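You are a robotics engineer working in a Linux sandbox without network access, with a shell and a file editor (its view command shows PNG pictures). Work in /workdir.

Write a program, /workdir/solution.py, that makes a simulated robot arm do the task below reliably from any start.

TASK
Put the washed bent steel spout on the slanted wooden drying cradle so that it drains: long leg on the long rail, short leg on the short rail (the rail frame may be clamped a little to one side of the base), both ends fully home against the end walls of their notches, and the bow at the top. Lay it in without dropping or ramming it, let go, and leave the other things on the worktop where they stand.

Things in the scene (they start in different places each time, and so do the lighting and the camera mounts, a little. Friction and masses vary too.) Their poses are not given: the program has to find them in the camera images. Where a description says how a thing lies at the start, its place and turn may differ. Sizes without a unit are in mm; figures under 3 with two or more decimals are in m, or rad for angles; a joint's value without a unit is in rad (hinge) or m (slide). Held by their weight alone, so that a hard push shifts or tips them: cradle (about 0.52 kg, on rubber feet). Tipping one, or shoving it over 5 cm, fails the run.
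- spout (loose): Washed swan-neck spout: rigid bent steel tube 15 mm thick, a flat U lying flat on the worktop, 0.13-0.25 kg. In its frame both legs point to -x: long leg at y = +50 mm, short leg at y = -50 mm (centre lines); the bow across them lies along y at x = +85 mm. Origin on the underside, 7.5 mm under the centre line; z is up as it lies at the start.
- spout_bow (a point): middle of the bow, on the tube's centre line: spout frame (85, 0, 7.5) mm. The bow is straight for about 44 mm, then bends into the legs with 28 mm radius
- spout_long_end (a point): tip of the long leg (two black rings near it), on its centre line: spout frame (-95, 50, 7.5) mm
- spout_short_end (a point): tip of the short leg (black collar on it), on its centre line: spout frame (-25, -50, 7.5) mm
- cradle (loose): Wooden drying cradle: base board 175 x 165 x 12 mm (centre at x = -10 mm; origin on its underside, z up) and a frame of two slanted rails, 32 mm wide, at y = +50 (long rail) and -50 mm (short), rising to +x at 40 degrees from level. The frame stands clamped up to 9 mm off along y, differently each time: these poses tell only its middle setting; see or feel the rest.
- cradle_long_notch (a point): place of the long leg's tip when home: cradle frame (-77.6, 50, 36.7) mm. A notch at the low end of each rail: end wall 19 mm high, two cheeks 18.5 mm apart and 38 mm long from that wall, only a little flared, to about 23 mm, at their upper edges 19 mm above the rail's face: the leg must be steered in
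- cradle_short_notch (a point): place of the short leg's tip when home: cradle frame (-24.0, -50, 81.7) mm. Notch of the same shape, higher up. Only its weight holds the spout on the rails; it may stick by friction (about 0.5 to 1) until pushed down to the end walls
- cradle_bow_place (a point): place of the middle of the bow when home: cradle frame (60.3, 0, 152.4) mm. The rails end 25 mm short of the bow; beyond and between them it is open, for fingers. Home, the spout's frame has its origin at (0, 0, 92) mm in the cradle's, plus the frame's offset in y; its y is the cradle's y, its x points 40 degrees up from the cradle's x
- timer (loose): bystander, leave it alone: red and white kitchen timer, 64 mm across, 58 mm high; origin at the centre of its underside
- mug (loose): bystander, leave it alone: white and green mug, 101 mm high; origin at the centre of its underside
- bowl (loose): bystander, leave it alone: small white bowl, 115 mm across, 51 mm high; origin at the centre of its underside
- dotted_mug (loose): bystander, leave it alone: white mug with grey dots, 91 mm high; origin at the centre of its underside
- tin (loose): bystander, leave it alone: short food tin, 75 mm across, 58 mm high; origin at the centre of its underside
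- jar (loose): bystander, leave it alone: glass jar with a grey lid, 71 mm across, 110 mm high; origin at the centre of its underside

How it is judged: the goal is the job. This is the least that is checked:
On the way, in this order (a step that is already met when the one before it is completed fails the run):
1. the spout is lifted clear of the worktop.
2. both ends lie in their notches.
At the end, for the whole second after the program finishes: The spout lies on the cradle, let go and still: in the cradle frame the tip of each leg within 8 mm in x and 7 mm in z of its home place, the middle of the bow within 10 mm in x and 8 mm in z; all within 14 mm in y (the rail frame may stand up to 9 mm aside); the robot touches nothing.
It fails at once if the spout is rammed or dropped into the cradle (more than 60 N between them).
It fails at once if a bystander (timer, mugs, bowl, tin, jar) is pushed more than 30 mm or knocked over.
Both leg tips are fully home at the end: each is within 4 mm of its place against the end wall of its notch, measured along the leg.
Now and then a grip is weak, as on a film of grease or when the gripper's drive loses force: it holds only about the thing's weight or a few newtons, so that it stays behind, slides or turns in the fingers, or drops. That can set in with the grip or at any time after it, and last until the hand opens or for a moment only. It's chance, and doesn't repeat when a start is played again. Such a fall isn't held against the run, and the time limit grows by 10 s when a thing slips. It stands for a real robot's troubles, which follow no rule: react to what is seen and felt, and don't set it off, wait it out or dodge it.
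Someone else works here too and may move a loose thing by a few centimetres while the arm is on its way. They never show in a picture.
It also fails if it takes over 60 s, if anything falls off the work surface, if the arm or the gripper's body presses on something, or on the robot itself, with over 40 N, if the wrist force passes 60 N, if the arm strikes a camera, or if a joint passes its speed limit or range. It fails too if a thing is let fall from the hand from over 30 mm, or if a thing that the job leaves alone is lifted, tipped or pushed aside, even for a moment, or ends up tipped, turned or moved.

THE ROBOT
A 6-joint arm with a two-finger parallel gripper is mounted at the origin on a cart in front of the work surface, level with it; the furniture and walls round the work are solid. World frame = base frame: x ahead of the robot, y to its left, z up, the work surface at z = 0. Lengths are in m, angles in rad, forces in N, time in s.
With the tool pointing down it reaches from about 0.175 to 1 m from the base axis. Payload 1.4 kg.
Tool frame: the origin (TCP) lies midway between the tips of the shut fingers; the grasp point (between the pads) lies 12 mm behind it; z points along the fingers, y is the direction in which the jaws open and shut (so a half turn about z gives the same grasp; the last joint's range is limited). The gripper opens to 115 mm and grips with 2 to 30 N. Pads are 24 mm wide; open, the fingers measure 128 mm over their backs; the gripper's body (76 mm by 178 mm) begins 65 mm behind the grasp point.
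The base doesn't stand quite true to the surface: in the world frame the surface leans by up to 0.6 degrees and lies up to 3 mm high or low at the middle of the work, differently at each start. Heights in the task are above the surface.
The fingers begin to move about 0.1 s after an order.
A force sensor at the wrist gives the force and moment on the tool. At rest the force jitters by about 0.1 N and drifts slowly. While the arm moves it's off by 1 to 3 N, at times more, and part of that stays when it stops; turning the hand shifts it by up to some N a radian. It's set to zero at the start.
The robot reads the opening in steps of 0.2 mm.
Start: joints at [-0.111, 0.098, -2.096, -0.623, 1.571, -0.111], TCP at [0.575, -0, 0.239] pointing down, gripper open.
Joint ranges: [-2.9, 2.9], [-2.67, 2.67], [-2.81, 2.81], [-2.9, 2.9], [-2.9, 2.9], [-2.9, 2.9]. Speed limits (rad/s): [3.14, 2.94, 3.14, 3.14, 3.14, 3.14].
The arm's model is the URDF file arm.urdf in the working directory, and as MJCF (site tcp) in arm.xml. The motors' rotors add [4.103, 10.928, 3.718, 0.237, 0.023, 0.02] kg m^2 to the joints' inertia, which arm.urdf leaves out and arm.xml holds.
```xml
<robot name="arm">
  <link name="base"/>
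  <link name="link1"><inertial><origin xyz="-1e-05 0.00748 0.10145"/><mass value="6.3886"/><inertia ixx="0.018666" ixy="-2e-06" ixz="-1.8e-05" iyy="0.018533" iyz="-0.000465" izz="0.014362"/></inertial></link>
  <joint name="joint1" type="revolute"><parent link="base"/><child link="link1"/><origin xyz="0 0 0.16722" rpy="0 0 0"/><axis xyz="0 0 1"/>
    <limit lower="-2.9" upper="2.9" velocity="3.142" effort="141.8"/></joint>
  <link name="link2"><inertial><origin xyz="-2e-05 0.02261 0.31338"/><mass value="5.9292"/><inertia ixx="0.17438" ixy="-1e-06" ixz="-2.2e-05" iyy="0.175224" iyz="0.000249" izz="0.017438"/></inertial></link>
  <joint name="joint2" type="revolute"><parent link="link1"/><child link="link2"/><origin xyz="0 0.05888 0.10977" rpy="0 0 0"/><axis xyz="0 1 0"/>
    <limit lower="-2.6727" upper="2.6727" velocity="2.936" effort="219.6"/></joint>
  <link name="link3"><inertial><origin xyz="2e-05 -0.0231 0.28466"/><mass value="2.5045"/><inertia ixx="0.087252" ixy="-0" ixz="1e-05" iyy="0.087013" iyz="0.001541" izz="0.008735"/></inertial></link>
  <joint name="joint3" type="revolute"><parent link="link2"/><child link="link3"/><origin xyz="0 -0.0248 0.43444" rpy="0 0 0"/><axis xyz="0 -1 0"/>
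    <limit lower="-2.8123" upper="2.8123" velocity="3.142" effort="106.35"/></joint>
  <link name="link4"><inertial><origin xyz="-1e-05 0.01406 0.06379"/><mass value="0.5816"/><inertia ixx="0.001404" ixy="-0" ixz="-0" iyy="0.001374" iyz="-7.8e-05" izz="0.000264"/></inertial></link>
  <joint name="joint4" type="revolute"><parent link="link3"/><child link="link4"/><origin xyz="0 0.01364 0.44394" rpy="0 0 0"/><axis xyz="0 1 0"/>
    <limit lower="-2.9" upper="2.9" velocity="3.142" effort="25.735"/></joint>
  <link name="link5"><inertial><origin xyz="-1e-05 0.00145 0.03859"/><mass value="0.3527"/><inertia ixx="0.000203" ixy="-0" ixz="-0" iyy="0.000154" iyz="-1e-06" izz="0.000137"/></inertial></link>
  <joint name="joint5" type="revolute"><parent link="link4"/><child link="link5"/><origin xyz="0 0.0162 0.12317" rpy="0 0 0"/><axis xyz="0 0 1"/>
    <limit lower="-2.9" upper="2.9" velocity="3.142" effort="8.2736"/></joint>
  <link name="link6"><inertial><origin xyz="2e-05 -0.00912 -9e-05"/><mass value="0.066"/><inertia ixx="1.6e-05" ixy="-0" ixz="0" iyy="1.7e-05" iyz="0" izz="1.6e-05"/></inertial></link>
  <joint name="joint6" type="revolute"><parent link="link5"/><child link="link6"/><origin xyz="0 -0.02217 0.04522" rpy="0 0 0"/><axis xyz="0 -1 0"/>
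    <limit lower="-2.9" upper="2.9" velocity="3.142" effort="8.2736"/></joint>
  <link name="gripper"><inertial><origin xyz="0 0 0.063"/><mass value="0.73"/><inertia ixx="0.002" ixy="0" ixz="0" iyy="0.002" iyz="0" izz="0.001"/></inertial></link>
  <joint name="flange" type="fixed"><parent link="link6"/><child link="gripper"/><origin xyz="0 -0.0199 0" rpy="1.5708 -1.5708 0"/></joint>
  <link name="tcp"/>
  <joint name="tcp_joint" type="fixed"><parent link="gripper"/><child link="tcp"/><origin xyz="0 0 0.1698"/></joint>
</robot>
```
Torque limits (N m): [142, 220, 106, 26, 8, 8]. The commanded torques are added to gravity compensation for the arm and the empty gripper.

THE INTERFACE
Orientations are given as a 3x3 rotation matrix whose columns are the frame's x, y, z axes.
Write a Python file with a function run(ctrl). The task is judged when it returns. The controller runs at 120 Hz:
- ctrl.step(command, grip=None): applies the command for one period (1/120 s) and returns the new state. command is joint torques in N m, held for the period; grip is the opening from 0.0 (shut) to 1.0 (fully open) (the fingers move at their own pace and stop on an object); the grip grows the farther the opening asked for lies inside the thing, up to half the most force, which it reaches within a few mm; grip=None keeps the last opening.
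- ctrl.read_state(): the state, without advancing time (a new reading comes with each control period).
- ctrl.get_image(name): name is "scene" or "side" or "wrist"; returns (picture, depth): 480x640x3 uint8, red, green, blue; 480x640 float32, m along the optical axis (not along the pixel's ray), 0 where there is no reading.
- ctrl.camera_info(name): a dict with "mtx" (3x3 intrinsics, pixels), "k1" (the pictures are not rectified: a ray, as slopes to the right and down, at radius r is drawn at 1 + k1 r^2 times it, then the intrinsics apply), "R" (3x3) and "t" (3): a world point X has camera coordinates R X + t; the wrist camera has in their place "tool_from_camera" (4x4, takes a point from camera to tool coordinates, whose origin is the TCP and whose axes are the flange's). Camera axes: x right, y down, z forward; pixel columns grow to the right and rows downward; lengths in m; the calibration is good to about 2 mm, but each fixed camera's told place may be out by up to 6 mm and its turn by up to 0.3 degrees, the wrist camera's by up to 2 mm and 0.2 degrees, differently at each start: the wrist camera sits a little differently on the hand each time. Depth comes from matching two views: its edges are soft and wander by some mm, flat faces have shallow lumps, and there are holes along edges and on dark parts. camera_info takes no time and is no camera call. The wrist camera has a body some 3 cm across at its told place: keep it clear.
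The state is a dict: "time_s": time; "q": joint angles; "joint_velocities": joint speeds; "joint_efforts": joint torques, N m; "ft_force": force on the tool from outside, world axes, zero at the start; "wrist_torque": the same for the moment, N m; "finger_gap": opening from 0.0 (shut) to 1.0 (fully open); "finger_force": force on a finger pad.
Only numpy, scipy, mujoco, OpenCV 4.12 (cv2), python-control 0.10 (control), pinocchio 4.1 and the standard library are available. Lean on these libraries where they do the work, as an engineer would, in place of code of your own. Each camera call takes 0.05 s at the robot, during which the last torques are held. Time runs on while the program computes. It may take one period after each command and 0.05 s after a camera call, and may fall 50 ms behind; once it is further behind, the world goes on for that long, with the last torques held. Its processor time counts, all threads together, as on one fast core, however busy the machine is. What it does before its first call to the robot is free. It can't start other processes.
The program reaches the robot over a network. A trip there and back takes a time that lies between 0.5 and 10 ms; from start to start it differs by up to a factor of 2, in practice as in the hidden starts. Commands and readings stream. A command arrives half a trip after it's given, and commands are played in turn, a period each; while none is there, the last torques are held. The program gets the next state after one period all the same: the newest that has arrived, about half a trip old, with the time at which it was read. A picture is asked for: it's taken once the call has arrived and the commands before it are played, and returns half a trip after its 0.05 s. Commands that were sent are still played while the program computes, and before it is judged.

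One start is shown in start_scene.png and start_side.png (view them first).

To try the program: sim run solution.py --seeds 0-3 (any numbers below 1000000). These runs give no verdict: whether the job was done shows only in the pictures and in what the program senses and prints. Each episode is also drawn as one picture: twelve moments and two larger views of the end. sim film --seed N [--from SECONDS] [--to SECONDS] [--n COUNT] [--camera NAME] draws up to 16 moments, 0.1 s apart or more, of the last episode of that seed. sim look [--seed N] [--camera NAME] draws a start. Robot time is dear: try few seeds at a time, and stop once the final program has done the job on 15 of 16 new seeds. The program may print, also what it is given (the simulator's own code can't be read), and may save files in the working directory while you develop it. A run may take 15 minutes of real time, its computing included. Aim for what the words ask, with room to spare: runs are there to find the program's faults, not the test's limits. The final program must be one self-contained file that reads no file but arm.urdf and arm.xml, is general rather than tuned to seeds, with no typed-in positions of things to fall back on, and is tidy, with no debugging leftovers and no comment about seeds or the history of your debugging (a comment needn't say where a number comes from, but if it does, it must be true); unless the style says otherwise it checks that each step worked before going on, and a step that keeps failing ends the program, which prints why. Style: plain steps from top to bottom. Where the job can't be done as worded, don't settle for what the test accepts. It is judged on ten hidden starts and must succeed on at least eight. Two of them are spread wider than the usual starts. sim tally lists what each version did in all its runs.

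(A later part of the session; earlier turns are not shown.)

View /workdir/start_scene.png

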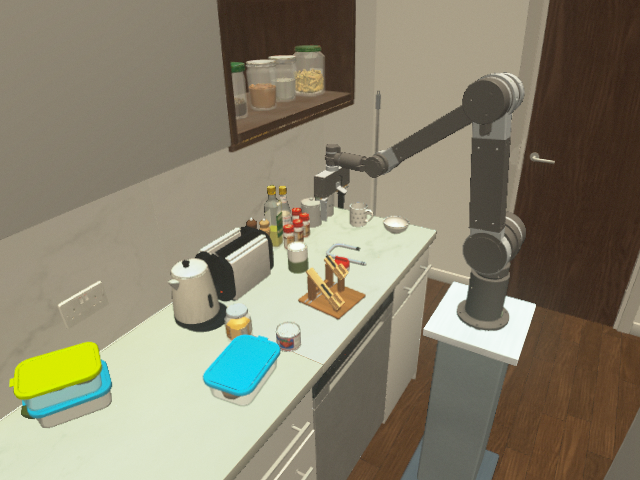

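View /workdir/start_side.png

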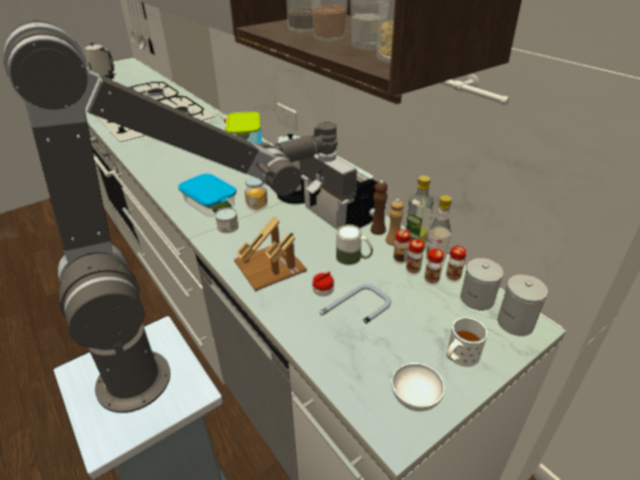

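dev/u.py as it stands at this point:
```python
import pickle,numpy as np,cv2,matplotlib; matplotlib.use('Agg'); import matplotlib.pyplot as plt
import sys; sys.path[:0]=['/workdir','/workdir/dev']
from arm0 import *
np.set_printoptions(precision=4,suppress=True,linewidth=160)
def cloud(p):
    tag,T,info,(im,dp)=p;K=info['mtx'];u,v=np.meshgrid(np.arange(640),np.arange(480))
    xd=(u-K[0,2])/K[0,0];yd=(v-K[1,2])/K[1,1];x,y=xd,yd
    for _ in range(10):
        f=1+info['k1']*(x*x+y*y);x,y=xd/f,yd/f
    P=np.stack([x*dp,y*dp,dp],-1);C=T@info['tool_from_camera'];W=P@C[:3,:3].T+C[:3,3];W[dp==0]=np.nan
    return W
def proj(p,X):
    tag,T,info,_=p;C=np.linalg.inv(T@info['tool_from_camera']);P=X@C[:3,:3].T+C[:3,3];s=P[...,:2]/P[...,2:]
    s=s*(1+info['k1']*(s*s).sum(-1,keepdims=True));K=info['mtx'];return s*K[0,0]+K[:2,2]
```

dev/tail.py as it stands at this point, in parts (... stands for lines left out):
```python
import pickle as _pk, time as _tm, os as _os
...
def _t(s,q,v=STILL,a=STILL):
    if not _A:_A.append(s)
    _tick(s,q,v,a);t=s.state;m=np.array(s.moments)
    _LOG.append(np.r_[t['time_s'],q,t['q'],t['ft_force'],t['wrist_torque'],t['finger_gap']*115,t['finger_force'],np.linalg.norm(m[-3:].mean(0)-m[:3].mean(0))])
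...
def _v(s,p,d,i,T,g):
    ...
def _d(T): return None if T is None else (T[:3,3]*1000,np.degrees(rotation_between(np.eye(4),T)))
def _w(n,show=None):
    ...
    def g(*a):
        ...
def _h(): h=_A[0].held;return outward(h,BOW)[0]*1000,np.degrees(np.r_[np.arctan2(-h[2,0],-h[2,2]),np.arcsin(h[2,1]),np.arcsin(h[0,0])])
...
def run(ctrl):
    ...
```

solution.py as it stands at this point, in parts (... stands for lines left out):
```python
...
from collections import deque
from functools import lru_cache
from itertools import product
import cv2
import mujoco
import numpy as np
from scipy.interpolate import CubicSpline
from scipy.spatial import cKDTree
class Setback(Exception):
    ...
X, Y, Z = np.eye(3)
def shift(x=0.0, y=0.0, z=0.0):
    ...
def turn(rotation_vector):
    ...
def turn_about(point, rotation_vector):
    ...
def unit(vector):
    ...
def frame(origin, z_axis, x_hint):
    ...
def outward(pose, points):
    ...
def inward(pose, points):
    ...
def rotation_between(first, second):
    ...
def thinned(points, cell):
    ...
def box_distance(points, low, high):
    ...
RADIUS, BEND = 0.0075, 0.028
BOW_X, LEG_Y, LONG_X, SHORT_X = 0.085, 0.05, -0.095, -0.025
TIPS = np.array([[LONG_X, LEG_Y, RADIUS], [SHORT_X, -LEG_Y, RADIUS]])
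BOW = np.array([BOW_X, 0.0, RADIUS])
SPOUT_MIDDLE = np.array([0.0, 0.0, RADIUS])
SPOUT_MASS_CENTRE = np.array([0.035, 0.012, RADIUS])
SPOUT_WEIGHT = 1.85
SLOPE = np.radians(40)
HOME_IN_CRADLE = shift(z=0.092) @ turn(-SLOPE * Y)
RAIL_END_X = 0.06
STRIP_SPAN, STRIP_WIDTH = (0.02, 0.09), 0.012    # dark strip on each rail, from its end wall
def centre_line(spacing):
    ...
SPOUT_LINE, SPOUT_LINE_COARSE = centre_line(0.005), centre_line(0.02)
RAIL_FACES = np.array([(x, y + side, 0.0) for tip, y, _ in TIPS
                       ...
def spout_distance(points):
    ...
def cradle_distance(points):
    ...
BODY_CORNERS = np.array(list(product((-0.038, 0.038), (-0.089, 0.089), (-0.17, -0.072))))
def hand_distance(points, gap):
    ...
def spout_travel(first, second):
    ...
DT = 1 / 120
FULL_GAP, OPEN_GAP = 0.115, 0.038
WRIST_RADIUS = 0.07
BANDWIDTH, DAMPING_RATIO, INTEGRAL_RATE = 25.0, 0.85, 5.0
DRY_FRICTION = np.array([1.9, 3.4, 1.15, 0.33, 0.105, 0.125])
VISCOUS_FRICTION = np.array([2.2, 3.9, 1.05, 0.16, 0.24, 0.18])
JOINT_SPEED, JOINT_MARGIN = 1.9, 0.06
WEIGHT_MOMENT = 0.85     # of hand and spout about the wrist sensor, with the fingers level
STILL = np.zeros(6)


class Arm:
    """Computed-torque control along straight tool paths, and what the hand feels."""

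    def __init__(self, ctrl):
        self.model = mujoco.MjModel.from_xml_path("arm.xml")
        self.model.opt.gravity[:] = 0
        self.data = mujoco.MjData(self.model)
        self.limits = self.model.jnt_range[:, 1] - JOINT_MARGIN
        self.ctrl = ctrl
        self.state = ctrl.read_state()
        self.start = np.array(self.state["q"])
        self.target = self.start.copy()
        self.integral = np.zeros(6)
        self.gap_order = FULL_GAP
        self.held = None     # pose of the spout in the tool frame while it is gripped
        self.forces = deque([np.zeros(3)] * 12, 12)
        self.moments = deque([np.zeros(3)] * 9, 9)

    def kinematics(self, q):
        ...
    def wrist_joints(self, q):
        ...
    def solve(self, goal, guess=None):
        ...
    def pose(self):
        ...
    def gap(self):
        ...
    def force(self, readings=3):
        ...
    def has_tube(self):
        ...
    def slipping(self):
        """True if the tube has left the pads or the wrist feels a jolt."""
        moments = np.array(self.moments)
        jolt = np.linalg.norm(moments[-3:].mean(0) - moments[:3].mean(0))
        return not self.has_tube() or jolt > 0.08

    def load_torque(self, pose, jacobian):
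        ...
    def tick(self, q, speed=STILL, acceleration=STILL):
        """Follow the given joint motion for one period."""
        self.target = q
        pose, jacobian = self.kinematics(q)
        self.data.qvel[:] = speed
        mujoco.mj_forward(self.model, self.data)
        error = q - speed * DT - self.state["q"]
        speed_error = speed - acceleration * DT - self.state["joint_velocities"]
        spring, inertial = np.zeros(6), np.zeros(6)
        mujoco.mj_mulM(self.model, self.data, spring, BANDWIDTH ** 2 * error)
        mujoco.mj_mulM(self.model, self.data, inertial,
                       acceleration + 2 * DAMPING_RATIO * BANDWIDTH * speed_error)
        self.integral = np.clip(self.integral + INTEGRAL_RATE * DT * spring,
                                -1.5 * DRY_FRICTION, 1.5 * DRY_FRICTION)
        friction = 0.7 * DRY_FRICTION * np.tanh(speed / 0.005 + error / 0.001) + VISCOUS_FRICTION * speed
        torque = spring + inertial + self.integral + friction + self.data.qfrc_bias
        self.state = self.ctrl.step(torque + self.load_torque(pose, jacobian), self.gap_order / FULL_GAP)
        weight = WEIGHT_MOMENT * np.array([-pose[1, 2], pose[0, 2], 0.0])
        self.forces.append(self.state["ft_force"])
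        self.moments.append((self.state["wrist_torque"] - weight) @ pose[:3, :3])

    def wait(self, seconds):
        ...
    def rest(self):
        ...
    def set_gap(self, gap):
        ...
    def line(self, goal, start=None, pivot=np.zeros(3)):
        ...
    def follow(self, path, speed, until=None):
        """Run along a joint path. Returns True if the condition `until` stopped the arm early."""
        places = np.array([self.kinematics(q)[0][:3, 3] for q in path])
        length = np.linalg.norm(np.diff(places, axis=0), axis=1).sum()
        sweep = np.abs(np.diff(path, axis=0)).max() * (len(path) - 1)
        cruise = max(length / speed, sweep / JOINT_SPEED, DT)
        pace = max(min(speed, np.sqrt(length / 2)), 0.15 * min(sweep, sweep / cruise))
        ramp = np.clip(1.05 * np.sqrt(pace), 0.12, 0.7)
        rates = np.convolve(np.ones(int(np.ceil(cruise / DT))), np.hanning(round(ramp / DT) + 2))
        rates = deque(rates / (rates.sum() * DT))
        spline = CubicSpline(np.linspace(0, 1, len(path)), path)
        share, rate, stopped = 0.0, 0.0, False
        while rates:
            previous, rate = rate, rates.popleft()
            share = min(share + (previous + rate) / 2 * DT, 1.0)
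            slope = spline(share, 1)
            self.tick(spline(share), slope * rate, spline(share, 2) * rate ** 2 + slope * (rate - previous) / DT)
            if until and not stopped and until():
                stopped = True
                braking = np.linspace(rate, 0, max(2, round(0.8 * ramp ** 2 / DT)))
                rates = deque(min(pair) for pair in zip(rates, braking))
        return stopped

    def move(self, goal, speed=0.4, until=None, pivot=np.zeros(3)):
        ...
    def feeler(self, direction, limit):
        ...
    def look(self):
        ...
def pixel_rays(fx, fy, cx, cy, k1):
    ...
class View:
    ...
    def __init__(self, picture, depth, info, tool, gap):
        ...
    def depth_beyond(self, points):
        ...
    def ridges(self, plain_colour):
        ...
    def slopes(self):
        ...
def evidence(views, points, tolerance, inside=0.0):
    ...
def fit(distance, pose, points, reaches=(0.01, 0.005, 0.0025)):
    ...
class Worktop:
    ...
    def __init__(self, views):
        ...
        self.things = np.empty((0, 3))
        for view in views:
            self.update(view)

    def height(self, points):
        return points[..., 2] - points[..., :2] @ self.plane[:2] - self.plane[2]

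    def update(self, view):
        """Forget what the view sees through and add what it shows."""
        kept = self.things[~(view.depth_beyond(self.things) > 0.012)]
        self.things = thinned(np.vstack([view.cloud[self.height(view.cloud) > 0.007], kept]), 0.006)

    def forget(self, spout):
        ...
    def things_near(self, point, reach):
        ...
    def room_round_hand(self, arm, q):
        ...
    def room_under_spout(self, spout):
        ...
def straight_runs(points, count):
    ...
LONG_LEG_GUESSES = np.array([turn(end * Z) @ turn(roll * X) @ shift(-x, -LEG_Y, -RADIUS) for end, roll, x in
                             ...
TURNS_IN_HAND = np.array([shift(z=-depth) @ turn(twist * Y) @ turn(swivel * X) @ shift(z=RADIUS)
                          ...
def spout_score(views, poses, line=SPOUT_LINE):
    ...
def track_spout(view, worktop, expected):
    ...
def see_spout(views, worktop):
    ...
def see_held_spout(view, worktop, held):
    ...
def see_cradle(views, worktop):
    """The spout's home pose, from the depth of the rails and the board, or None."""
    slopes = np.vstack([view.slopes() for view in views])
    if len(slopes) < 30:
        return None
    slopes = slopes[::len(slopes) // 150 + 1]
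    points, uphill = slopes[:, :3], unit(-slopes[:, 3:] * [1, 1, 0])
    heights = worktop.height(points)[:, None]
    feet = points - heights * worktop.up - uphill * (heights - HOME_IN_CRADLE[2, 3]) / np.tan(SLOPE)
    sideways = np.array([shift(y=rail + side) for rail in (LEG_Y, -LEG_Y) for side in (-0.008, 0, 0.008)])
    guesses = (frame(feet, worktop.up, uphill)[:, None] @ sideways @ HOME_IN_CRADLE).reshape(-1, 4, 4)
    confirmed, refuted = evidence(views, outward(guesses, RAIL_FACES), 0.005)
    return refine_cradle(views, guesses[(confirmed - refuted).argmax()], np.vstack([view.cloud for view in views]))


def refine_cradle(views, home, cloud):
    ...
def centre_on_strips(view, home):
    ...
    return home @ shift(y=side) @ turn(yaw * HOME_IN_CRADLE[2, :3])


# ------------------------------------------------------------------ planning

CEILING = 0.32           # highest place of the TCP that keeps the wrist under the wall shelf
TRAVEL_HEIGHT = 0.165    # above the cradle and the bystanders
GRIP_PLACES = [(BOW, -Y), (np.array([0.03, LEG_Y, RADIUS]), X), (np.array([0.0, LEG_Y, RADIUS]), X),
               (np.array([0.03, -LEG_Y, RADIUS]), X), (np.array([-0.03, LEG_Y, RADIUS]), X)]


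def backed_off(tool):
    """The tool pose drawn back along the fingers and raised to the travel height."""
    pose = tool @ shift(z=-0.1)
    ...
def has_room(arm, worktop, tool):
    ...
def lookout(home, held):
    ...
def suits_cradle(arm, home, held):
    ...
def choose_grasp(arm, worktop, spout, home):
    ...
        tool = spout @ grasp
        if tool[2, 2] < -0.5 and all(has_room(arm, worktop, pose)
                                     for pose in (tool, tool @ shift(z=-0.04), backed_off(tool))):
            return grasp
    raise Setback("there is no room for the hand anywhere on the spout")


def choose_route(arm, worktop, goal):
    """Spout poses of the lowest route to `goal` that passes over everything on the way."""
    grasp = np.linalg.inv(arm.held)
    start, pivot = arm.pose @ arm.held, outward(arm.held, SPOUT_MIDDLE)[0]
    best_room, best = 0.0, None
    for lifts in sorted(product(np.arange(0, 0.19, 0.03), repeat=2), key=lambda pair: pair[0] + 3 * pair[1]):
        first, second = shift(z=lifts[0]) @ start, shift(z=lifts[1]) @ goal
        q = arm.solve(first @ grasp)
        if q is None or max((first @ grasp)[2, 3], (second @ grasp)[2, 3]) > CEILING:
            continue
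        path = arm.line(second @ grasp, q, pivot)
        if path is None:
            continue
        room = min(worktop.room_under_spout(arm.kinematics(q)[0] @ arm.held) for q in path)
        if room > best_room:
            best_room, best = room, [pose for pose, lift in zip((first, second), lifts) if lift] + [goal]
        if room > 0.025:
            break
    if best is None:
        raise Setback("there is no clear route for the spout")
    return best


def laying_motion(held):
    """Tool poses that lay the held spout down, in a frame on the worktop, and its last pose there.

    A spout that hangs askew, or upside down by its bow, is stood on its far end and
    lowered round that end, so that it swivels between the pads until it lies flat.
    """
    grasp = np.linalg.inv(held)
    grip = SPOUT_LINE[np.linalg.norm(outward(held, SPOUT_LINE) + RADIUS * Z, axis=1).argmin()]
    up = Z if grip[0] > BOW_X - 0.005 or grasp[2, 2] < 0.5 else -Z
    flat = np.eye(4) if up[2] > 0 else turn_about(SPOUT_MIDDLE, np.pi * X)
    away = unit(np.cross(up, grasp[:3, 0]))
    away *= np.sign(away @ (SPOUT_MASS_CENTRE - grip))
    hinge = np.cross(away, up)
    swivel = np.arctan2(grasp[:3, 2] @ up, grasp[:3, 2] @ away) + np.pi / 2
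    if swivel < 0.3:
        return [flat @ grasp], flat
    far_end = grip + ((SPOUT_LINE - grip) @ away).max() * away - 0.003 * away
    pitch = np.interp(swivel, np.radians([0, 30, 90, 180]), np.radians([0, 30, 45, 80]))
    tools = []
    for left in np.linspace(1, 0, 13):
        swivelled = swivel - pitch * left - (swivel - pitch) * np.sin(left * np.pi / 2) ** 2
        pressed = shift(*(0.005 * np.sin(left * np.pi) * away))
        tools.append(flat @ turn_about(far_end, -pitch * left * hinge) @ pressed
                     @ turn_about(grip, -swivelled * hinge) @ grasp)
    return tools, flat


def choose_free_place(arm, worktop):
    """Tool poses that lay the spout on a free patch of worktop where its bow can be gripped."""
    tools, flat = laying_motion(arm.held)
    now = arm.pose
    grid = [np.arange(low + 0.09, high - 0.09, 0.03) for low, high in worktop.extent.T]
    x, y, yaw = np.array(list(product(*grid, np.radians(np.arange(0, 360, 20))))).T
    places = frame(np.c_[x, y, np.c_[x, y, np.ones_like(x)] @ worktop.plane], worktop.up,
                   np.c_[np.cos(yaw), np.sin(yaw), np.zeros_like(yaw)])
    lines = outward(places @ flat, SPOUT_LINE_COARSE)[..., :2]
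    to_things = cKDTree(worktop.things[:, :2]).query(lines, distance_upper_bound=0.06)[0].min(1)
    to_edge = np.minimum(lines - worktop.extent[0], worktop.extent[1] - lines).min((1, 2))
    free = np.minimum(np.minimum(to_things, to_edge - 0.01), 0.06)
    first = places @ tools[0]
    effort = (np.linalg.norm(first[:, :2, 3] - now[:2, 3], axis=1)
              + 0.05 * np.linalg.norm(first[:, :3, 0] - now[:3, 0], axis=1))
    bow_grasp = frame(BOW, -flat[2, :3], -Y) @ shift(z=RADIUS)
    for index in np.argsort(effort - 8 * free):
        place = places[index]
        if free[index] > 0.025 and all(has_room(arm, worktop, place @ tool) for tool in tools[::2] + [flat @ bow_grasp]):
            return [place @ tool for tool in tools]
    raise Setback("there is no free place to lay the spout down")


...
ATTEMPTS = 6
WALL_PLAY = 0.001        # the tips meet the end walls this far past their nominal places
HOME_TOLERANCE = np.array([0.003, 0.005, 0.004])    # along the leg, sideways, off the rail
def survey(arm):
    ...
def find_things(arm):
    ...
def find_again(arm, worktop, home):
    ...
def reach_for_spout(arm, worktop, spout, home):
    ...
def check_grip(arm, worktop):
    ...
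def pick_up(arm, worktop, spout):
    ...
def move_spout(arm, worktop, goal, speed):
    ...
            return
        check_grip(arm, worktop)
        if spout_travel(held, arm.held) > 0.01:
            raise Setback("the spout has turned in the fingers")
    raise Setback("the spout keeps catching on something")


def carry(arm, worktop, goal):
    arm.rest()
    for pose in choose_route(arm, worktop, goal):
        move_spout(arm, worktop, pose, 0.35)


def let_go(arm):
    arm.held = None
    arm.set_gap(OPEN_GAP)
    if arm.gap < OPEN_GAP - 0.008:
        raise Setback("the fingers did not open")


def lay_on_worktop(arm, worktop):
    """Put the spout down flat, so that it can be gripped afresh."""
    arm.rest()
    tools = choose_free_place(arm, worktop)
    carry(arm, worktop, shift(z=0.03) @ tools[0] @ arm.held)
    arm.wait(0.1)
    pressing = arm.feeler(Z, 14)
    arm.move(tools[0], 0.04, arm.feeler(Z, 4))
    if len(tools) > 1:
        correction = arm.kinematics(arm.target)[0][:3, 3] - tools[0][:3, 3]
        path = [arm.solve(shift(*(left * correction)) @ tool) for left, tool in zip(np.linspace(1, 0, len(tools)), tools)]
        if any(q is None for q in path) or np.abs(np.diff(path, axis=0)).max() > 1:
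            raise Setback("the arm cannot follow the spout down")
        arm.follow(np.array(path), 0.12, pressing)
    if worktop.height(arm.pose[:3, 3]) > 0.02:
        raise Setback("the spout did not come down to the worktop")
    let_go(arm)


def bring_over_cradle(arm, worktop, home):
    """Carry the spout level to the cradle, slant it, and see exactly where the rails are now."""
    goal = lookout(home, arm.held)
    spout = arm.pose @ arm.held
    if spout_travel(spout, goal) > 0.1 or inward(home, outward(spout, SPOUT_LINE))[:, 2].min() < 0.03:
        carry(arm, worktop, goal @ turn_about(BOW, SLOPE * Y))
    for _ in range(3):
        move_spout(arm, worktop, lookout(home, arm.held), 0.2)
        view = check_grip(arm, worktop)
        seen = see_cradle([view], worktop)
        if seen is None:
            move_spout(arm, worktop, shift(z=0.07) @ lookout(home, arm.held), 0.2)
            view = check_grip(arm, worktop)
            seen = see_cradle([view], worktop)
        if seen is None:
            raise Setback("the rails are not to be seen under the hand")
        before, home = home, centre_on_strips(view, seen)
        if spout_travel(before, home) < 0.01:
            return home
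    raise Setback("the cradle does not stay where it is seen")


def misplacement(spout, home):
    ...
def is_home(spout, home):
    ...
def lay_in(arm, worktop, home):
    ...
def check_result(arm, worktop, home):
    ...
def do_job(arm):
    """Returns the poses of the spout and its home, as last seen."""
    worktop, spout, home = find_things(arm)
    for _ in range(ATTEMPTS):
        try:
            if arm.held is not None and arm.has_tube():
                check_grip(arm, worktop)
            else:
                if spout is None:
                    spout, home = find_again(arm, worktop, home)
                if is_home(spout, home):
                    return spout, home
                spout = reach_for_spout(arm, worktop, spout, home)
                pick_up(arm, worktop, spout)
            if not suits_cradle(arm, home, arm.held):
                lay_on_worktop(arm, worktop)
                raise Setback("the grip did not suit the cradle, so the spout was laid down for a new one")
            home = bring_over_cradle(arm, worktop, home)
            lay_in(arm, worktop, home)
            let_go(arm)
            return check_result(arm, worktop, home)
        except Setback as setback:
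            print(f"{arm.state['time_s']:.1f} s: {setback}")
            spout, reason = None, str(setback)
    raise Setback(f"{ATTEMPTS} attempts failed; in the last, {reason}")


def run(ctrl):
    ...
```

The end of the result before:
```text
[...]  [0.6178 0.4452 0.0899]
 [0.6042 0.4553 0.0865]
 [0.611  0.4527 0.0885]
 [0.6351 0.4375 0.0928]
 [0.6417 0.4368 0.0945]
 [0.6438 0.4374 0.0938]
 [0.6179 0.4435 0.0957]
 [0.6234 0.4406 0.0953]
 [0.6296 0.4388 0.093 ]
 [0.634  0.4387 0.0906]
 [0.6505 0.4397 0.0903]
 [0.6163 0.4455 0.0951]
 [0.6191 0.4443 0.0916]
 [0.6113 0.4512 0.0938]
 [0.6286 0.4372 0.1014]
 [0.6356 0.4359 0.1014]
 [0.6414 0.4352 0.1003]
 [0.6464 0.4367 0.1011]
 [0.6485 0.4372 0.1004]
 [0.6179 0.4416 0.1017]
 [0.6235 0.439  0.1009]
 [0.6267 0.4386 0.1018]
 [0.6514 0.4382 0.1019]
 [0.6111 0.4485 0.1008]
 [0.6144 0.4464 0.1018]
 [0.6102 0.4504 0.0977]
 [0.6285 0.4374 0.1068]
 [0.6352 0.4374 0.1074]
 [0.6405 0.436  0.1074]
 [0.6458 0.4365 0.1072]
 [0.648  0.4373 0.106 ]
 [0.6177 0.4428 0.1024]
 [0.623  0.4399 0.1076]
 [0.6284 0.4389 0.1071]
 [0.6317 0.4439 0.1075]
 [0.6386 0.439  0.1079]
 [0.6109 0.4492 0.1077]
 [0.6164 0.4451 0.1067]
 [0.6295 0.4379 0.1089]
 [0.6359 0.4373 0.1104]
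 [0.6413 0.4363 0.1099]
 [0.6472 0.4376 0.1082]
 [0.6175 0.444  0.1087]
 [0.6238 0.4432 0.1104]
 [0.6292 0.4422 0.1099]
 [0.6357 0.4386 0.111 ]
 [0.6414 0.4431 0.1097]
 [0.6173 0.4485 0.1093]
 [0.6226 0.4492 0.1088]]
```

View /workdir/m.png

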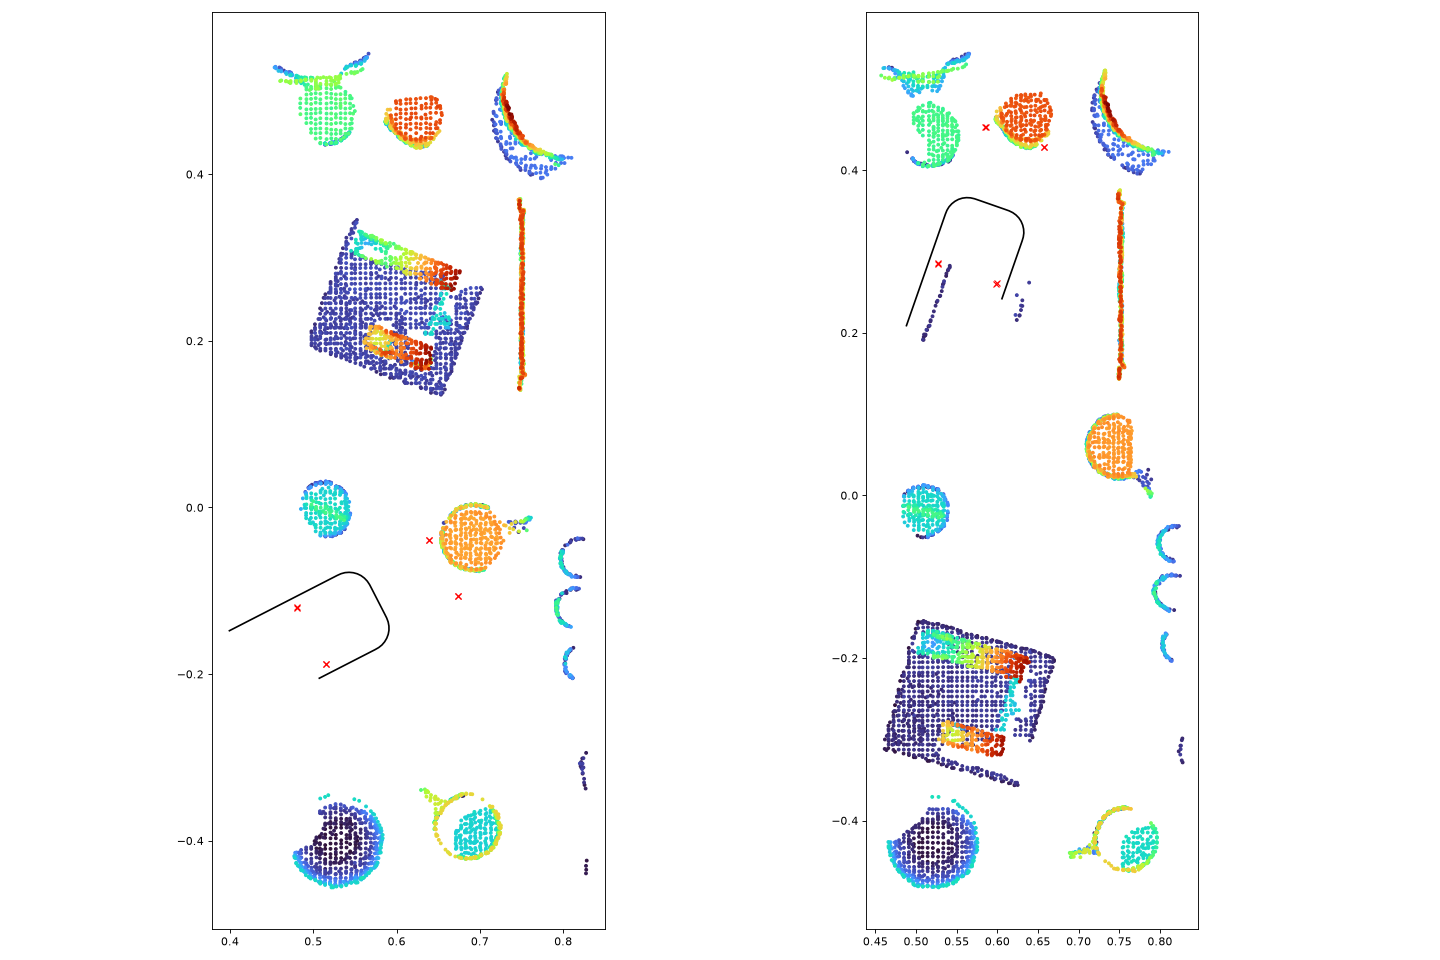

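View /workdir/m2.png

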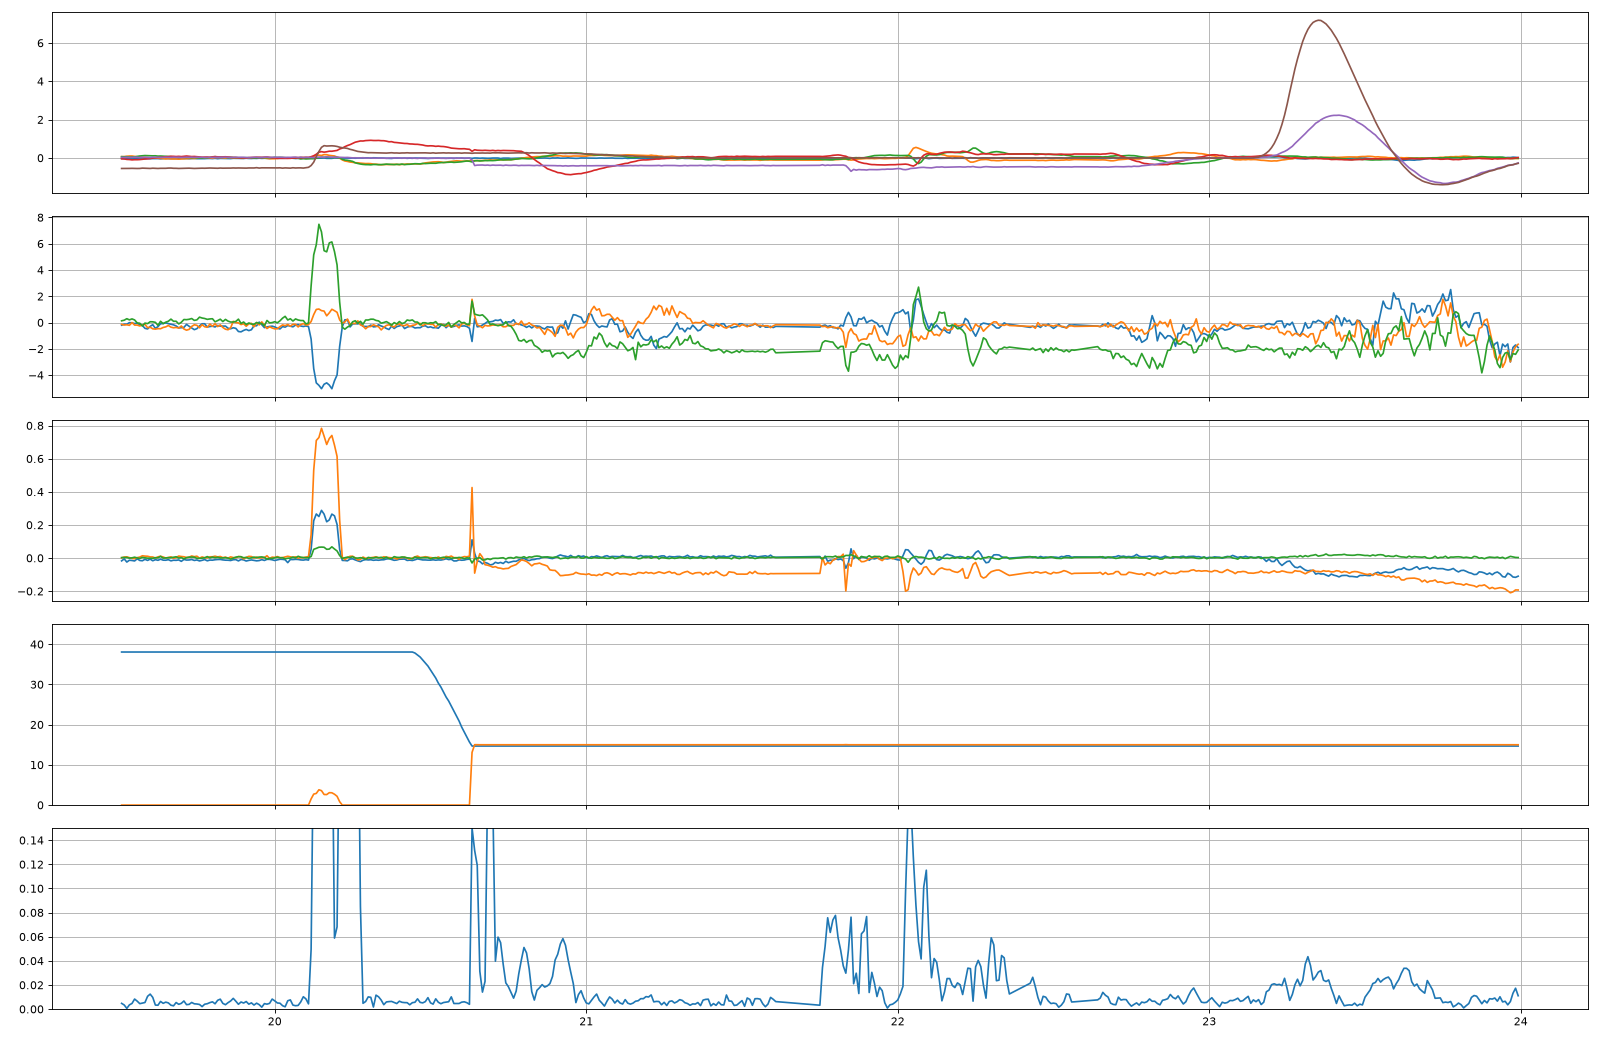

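```bash
cd /workdir; cat > dev/t4.py <<'E'
from u import pickle,np,plt,sys
import solution as S
class C: read_state=lambda s:dict(q=np.zeros(6))
arm=S.Arm(C());L,P=pickle.load(open(sys.argv[1],'rb'));np.set_printoptions(precision=3)
for l in L[(L[:,0]>float(sys.argv[2]))&(L[:,0]<float(sys.argv[3]))]:print(np.r_[l[0],arm.kinematics(l[1:7])[0][2,3]*1e3,arm.kinematics(l[7:13])[0][2,3]*1e3,l[15:18],l[19:]])
E
python3 dev/t4.py data/r_429422.pkl 21.58 22.15
```

```text
[21.583 38.68  38.659 -2.179  0.008 -0.098 14.678 14.999  0.004]
[21.592 38.68  38.647 -2.036  0.017 -0.094 14.678 15.     0.01 ]
[21.6   38.68  38.655 -2.027  0.006 -0.094 14.678 15.001  0.008]
[21.608 38.68  38.654 -2.301  0.005 -0.094 14.678 15.001  0.006]
[21.75  38.68  38.647 -2.178  0.009 -0.093 14.678 14.999  0.003]
[21.758 38.68  38.664 -1.536 -0.012  0.002 14.678 15.     0.034]
[21.767 38.681 38.677 -1.387  0.012 -0.042 14.678 15.     0.052]
[21.775 38.684 38.681 -1.422 -0.02  -0.026 14.678 15.     0.076]
[21.783 38.69  38.688 -1.469 -0.012 -0.035 14.678 15.     0.064]
[21.792 38.701 38.701 -1.486 -0.014 -0.013 14.678 15.     0.074]
[21.8   38.721 38.715 -1.77  -0.003 -0.007 14.678 15.     0.078]
[21.808 38.753 38.749 -1.976 -0.009  0.009 14.678 14.999  0.059]
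[21.817 38.799 38.798 -1.815 -0.006  0.008 14.678 15.001  0.049]
[21.825 38.864 38.858 -1.812 -0.015  0.023 14.678 15.     0.036]
[21.833 38.952 38.944 -3.26  -0.062 -0.199 14.678 15.031  0.03 ]
[21.842 39.068 39.042 -3.706 -0.028 -0.033 14.678 14.999  0.049]
[21.85  39.217 39.157 -2.261  0.056 -0.05  14.678 15.     0.076]
[21.858 39.403 39.326 -2.247 -0.004  0.045 14.678 15.     0.021]
[21.867 39.631 39.562 -2.163  0.017  0.019 14.678 14.999  0.03 ]
[21.875 39.908 39.836 -1.797 -0.009 -0.005 14.678 14.999  0.013]
[21.883 40.238 40.163 -1.594  0.007 -0.022 14.678 14.999  0.062]
[21.892 40.626 40.551 -1.63   0.005 -0.021 14.678 14.999  0.065]
[21.9   41.077 40.994 -1.727  0.    -0.015 14.678 14.999  0.077]
[21.908 41.597 41.496 -1.657 -0.013 -0.004 14.678 15.     0.014]
[21.917 42.189 42.079 -2.06  -0.002 -0.    14.678 15.     0.03 ]
[21.925 42.86  42.73  -2.531 -0.005  0.004 14.678 15.     0.022]
[21.933 43.611 43.483 -2.89  -0.     0.006 14.678 15.     0.01 ]
[21.942 44.448 44.322 -2.446 -0.004 -0.007 14.678 14.999  0.018]
[21.95  45.374 45.241 -2.858 -0.004 -0.015 14.678 15.     0.015]
[21.958 46.391 46.255 -2.854 -0.003 -0.002 14.678 15.001  0.005]
[21.967 47.502 47.366 -2.446 -0.005 -0.    14.678 15.     0.001]
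[21.975 48.709 48.575 -2.828 -0.002  0.003 14.678 15.001  0.004]
[21.983 50.013 49.885 -3.239 -0.    -0.005 14.678 15.001  0.004]
[21.992 51.415 51.291 -3.486 -0.006  0.001 14.678 15.     0.006]
[22.    52.916 52.799 -3.3   -0.011  0.008 14.678 15.     0.008]
[22.008 54.514 54.406 -2.472 -0.012  0.001 14.678 14.998  0.013]
[22.017 56.21  56.116 -2.831  0.013 -0.082 14.678 15.001  0.019]
[22.025 58.    57.916 -2.515  0.051 -0.201 14.678 15.     0.097]
[22.033 59.838 59.8   -2.687  0.049 -0.191 14.678 15.     0.163]
[22.042 61.632 61.727 -1.153  0.03  -0.104 14.678 15.001  0.172]
[22.05  63.338 63.602  1.369  0.013 -0.06  14.678 14.999  0.126]
[22.058 64.957 65.329  1.977 -0.007 -0.078 14.678 15.     0.086]
[22.067 66.489 66.891  2.699 -0.026 -0.103 14.678 15.     0.056]
[22.075 67.933 68.302  1.532 -0.038 -0.09  14.678 15.     0.042]
[22.083 69.289 69.579  0.043 -0.022 -0.057 14.678 14.999  0.101]
[22.092 70.558 70.77  -0.468  0.016 -0.052 14.678 15.     0.115]
[22.1   71.739 71.886 -0.639  0.047 -0.073 14.678 15.001  0.06 ]
[22.108 72.833 72.948 -0.568  0.044 -0.096 14.678 14.999  0.026]
[22.117 73.839 73.947 -0.1    0.008 -0.1   14.678 15.001  0.042]
[22.125 74.758 74.854  0.135 -0.009 -0.08  14.678 15.     0.039]
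[22.133 75.59  75.681  0.803 -0.013 -0.065 14.678 15.     0.024]
[22.142 76.333 76.392  0.72  -0.002 -0.059 14.678 15.001  0.007]
```

```bash
cd /workdir; cat > dev/t5.py <<'E'
from u import pickle,np,plt,sys
import solution as S
from scipy.ndimage import uniform_filter1d as uf
class C: read_state=lambda s:dict(q=np.zeros(6))
arm=S.Arm(C());fig,ax=plt.subplots(6,1,figsize=(18,13))
for a,(f,t0,t1) in zip(ax,[(429422,21.6,27),(439768,22,26.6),(447917,8.7,13.6),(420946,8.9,14.2),(427934,9.6,16.1),(437456,9.7,14.3)]):
    L,P=pickle.load(open(f'data/r_{f}.pkl','rb'));L=L[(L[:,0]>t0-.1)&(L[:,0]<t1)];T=np.array([arm.kinematics(q)[0] for q in L[:,1:7]]);z=T[:,:3,2]
    p=T[:,:3,3]-.05*z;acc=np.zeros_like(p);acc[2:]=np.diff(p,2,axis=0)/S.DT**2
    for k in (0,1):
        m=np.einsum('ni,nij->nj',L[:,16:19]+.85*np.cross(z,S.Z+k*acc/9.81),T[:,:3,:3])
        j=[abs(m[i-5:i,0].mean()-m[i-14:i-8,0].mean()) for i in range(14,len(m))];a.plot(L[14:,0],j)
    a.plot(L[:,0],L[:,21],'k',lw=.5);a.set_ylim(0,.12);a.grid()
plt.tight_layout();plt.savefig('m.png',dpi=80)
E
python3 dev/t5.py
```

View /workdir/m.png

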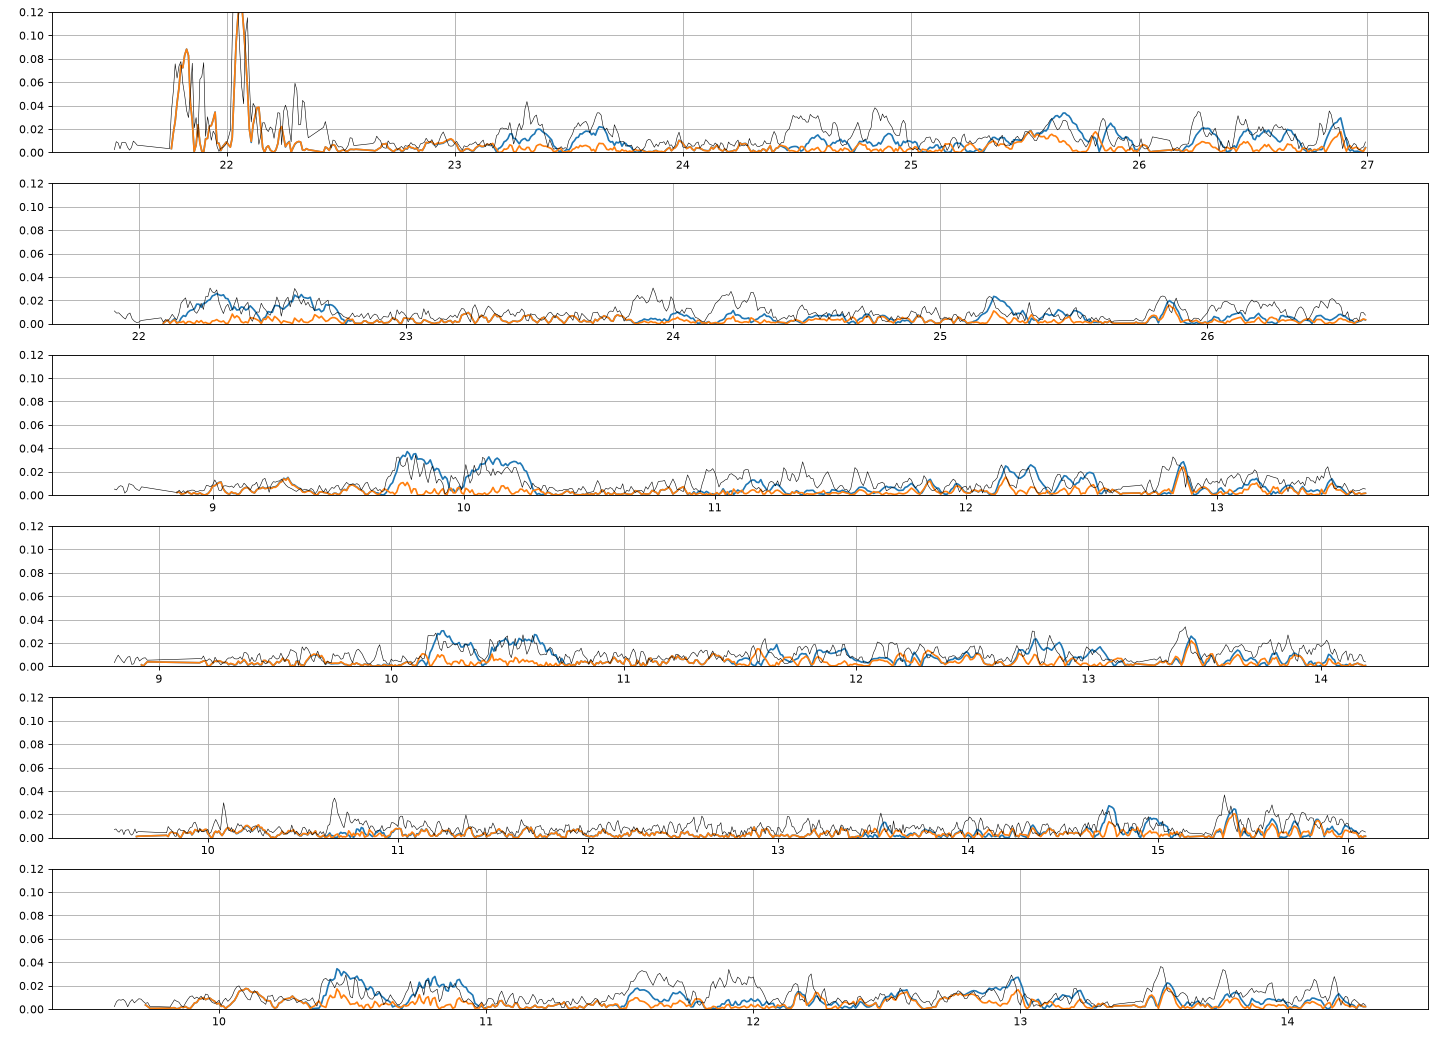

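```bash
cd /workdir; cat > dev/ed.py <<'E'
s=open('solution.py').read()
def r(a,b):
    global s
    assert s.count(a)==1,(s.count(a),a)
    s=s.replace(a,b);open('solution.py','w').write(s)
def between(a,b,new):
    global s
    i=s.index(a);j=s.index(b,i);s=s[:i]+new+s[j:];open('solution.py','w').write(s)
E
python3 - <<'E'
exec(open('dev/ed.py').read())
r("deque([np.zeros(3)] * 9, 9)","deque([np.zeros(3)] * 14, 14)")
r('''        jolt = np.linalg.norm(moments[-3:].mean(0) - moments[:3].mean(0))
        return not self.has_tube() or jolt > 0.08''','''        jolt = np.abs(moments[-5:].mean(0) - moments[:6].mean(0))
        return not self.has_tube() or np.any(jolt > JOLT)''')
r("STILL = np","JOLT = np.array([0.04, 0.08, 0.05])    # sudden change of moment, about the tool's axes, that means a slip\nSTILL = np")
r('''        weight = WEIGHT_MOMENT * np.array([-pose[1, 2], pose[0, 2], 0.0])
''','''        linear, angular = np.split(jacobian @ acceleration + self.swing(jacobian, speed), 2)
''') if 0 else None
r('''        weight = WEIGHT_MOMENT * np.array([-pose[1, 2], pose[0, 2], 0.0])
        self.forces.append(self.state["ft_force"])
        self.moments.append((self.state["wrist_torque"] - weight) @ pose[:3, :3])
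''','''        self.feel(pose)

    def feel(self, pose):
        """Note the wrist's force, and its moment less what weight and inertia account for."""
        self.places.append(pose[:3, 3] - 0.05 * pose[:3, 2])
        acceleration = (self.places[0] - 2 * self.places[1] + self.places[2]) / DT ** 2
        expected = WEIGHT_MOMENT * np.cross(Z + acceleration / 9.81, pose[:3, 2])
        self.forces.append(self.state["ft_force"])
        self.moments.append((self.state["wrist_torque"] - expected) @ pose[:3, :3])
''')
r("        self.forces = deque","        self.places = deque([np.zeros(3)] * 3, 3)\n        self.forces = deque")
r("np.sqrt(length / 2)","np.sqrt(length / 0.8)")
r("braking = np.linspace(rate, 0, max(2, round(0.8 * ramp ** 2 / DT)))","braking = rate * np.cos(np.linspace(0, np.pi / 2, max(2, round(0.8 * ramp ** 2 / DT)))) ** 2")
between("def choose_route(","def laying_motion(",'''def choose_route(arm, worktop, goal):
    """Spout poses of the lowest route to `goal` that passes over everything on the way."""
    grasp = np.linalg.inv(arm.held)
    start, pivot = arm.pose @ arm.held, outward(arm.held, SPOUT_MIDDLE)[0]

    def lifts_over(pose):
        highest = max(CEILING - (pose @ grasp)[2, 3], 0)
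        return [lift for lift in np.arange(0, highest, 0.03)
                if worktop.room_under_spout(shift(z=lift) @ pose) > ROUTE_ROOM] + [highest]

    best_room, best = 0.0, None
    for lifts in sorted(product(lifts_over(start), lifts_over(goal)), key=lambda pair: pair[0] + 3 * pair[1]):
        first, second = shift(z=lifts[0]) @ start, shift(z=lifts[1]) @ goal
        raised = arm.solve(first @ grasp)
        path = None if raised is None else arm.line(second @ grasp, raised, pivot)
        if path is None:
            continue
        room = min(worktop.room_under_spout(arm.kinematics(q)[0] @ arm.held) for q in path)
        if room > best_room and all(worktop.room_round_hand(arm, q) > 0.002 for q in path[2::2]):
            best_room, best = room, [pose for pose, lift in zip((first, second), lifts) if lift] + [goal]
        if best_room > ROUTE_ROOM:
            break
    if best is None:
        raise Setback("there is no clear route for the spout")
    return best


''')
r("GRIP_PLACES = ","ROUTE_ROOM = 0.022       # wanted under the spout while it is carried\nGRIP_PLACES = ")
r("def laying_motion(held):","def laying_motion(held, keep_upright=False):")
r("    if swivel < 0.3:\n","    if swivel < (0.03 if keep_upright else 0.3):\n")
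r("    pitch = np.interp(swivel, np.radians([0, 30, 90, 180]), np.radians([0, 30, 45, 80]))\n","    pitch = swivel if keep_upright else np.interp(swivel, *np.radians([[0, 30, 90, 180], [0, 30, 45, 80]]))\n")
r('''    x, y, yaw = np.array(list(product(*grid, np.radians(np.arange(0, 360, 20))))).T
    places = frame(np.c_[x, y, np.c_[x, y, np.ones_like(x)] @ worktop.plane], worktop.up,
                   np.c_[np.cos(yaw), np.sin(yaw), np.zeros_like(yaw)])
''','''    x, y, z, yaw = np.array(list(product(*grid, [0], np.radians(np.arange(0, 360, 20))))).T
    places = worktop.frame_under(np.c_[x, y, z], np.c_[np.cos(yaw), np.sin(yaw), z])
''')
r('''    def update(self, view):''','''    def frame_under(self, points, x_hint):
        return frame(points - self.height(points)[..., None] * self.up, self.up, x_hint)

    def update(self, view):''')
r('''    heights = worktop.height(points)[:, None]
    feet = points - heights * worktop.up - uphill * (heights - HOME_IN_CRADLE[2, 3]) / np.tan(SLOPE)
''','''    origins = points - uphill * (worktop.height(points)[:, None] - HOME_IN_CRADLE[2, 3]) / np.tan(SLOPE)
''')
r("frame(feet, worktop.up, uphill)","worktop.frame_under(origins, uphill)")
between("def lay_on_worktop(","def bring_over_cradle(",'''def trails(arm, worktop):
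    """Whether the spout hangs from the upright hand with its far end on the worktop."""
    tool = arm.pose
    return tool[2, 2] < -0.995 and worktop.height(outward(tool @ arm.held, SPOUT_LINE)).min() < RADIUS + 0.012


def lay_on_worktop(arm, worktop):
    """Put the spout down flat, so that it can be gripped afresh. Returns its pose."""
    arm.rest()
    if trails(arm, worktop):
        tools, _ = laying_motion(arm.held, keep_upright=True)
        place = arm.pose @ np.linalg.inv(tools[0])
        tools = [worktop.frame_under(place[:3, 3], place[:3, 0]) @ tool for tool in tools]
    else:
        tools = choose_free_place(arm, worktop)
        carry(arm, worktop, shift(z=0.03) @ tools[0] @ arm.held)
        arm.wait(0.1)
    pressing = arm.feeler(Z, 12)
    arm.move(tools[0], 0.03, arm.feeler(Z, 3))
    if len(tools) > 1:
        felt = arm.kinematics(arm.target)[0][2, 3] - tools[0][2, 3]
        path = [arm.solve(shift(z=lift) @ tool) for lift, tool in zip(np.linspace(felt, 0.002, len(tools)), tools)]
        if any(q is None for q in path) or np.abs(np.diff(path, axis=0)).max() > 1:
            raise Setback("the arm cannot follow the spout down")
        arm.follow(np.array([arm.target] + path[1:]), 0.12, pressing)
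    if worktop.height(arm.pose[:3, 3]) > 0.02:
        raise Setback("the spout did not come down to the worktop")
    let_go(arm)
    arm.move(backed_off(arm.pose))
    return see_spout([arm.look()], worktop)


''')
r('''def carry(arm''','''def carry(arm''')
r('''"""Carry the spout level to the cradle, slant it,''','''"""Carry the spout to the cradle with the hand upright, slant it,''')
r('''        carry(arm, worktop, goal @ turn_about(BOW, SLOPE * Y))''','''        droop = np.arcsin(-arm.held[2, 0])
        carry(arm, worktop, goal @ turn_about(BOW, (SLOPE - droop) * Y))''')
r('''            if not suits_cradle(arm, home, arm.held):
                lay_on_worktop(arm, worktop)
                raise Setback("the grip did not suit the cradle, so the spout was laid down for a new one")
''','''            if trails(arm, worktop) or not suits_cradle(arm, home, arm.held):
                spout = lay_on_worktop(arm, worktop)
                reason = "the grip did not suit the cradle, so the spout was laid down for a new one"
                print(f"{arm.state['time_s']:.1f} s: {reason}")
                continue
''')
E
sed -i 's/np.linalg.norm(m\[-3:\].mean(0)-m\[:3\].mean(0))/.04*(abs(m[-5:].mean(0)-m[:6].mean(0))\/JOLT).max()/' dev/tail.py
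cat > dev/inj.sh <<'E'
# usage: inj.sh seed delay_after_first_lift duration gap_mm
cd /workdir; cat solution.py dev/tail.py > dev/loosened_$1.py; cat >> dev/loosened_$1.py <<F
_T0=[];_pu=pick_up
def pick_up(*a):
    _pu(*a)
    if not _T0:_T0.append(_LOG[-1][0]+$2)
class _C:
    def __init__(s,c):s.c=c;s.over=False
    def __getattr__(s,n):return getattr(s.c,n)
    def step(s,u,g):
        if _T0 and 0<_LOG[-1][0]-_T0[0]<$3 and not s.over:
            if g>0:s.over=True
            else:g=$4/115
        return s.c.step(u,g)
_r2=run
def run(c):_r2(_C(c))
F
sim run dev/loosened_$1.py --seeds $1
E
sh dev/inj.sh 4 1.6 20 14.5; sh dev/inj.sh 7 3.7 20 14.6
```

```text
seed 4: ran (20.36 s, 0.23 s of it while the program computed)
  peaks (forces smoothed over 0.04 s; joint_speed as a share of its limit): {'wrist_N': 8.31, 'joint_speed': 0.58}
  printed:
      3.3 find_things ((([ 512.01, -180.81,    2.19]), ([ 0.2 ,  0.32, 75.85])), (([626.68, 183.32,   1.64]), ([ -0.13,   0.37, -14.75])))
      7.6 reach_for_spout (([ 511.84, -181.32,    1.78]), ([ 0.09,  0.35, 75.68]))
      8.9 pick_up (([-0.27,  0.24, -4.62]), ([ 0.36, -0.21,  0.  ]))
      8.9 choose_route [0.101, 0.2]
      12.8 check_grip (([-0.09,  0.47, -4.55]), ([ 0.32, -0.11,  0.03]))
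      12.8 centre_on_strips [0.47 0.5  0.53]
      12.8 bring_over_cradle [-0.08 -2.4  -0.33  0.19 -2.21  0.04  0.06 -1.91  0.18]
      13.8 check_grip (([-0.15,  0.36, -4.55]), ([ 0.38, -0.04, -0.05]))
      17.1 check_grip (([-0.39,  0.59, -4.31]), ([ 0.24,  0.41, -0.19]))
      17.1 lay_in [-1.21 -0.66 -1.09 -1.05 -0.55 -0.01 -1.13 -0.39 -0.43]
      18.9 check_result (([-1.3 , -0.4 ,  0.34, -1.5 , -0.54,  0.49, -1.4 , -0.75, -0.13]), 'cradle', ([ 0.21, -0.02, -0.14]))
    Done: the tips are seen -1.3 and -1.5 mm from their places along the legs.
    data/r_447917.pkl
seed 4 drawn, picture: /workdir/pics/film_11_4.png
1 run
seed 7: ran (20.97 s, 0.16 s of it while the program computed)
  peaks (forces smoothed over 0.04 s; joint_speed as a share of its limit): {'wrist_N': 7.39, 'joint_speed': 0.55}
  printed:
      3.3 find_things ((([446.91, 194.45,   1.01]), ([  0.01,  -0.52, 119.72])), (([ 538.18, -109.88,   -0.63]), ([ 0.53, -0.28, 14.75])))
      8.5 reach_for_spout (([446.76, 195.41,   1.25]), ([ -0.02,  -0.59, 119.59]))
      9.8 pick_up (([-0.33, -0.41, -6.16]), ([ 0.63,  0.08, -0.11]))
      9.8 choose_route [0.07, 0.197]
      13.5 check_grip (([-0.16, -0.5 , -6.08]), ([0.43, 0.01, 0.02]))
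      13.5 centre_on_strips [0.36 0.23 0.03]
      13.5 bring_over_cradle [ 0.3  -1.27  0.27  0.47 -1.15  0.48  0.38 -0.96  0.59]
      14.5 check_grip (([-0.05, -0.29, -6.13]), ([0.61, 0.08, 0.05]))
      17.8 check_grip (([-0.2 , -0.41, -6.07]), ([ 0.35,  0.39, -0.1 ]))
      17.8 lay_in [-0.35  0.31 -0.04 -0.12  0.46  0.15 -0.24  0.71 -0.12]
      19.5 check_result (([-0.62,  0.95,  0.38, -0.78,  0.84,  0.27, -0.7 ,  0.66, -0.18]), 'cradle', ([ 0.26, -0.28, -0.32]))
    Done: the tips are seen -0.6 and -0.8 mm from their places along the legs.
    data/r_437456.pkl
seed 7 drawn, picture: /workdir/pics/film_12_7.png
1 run
```

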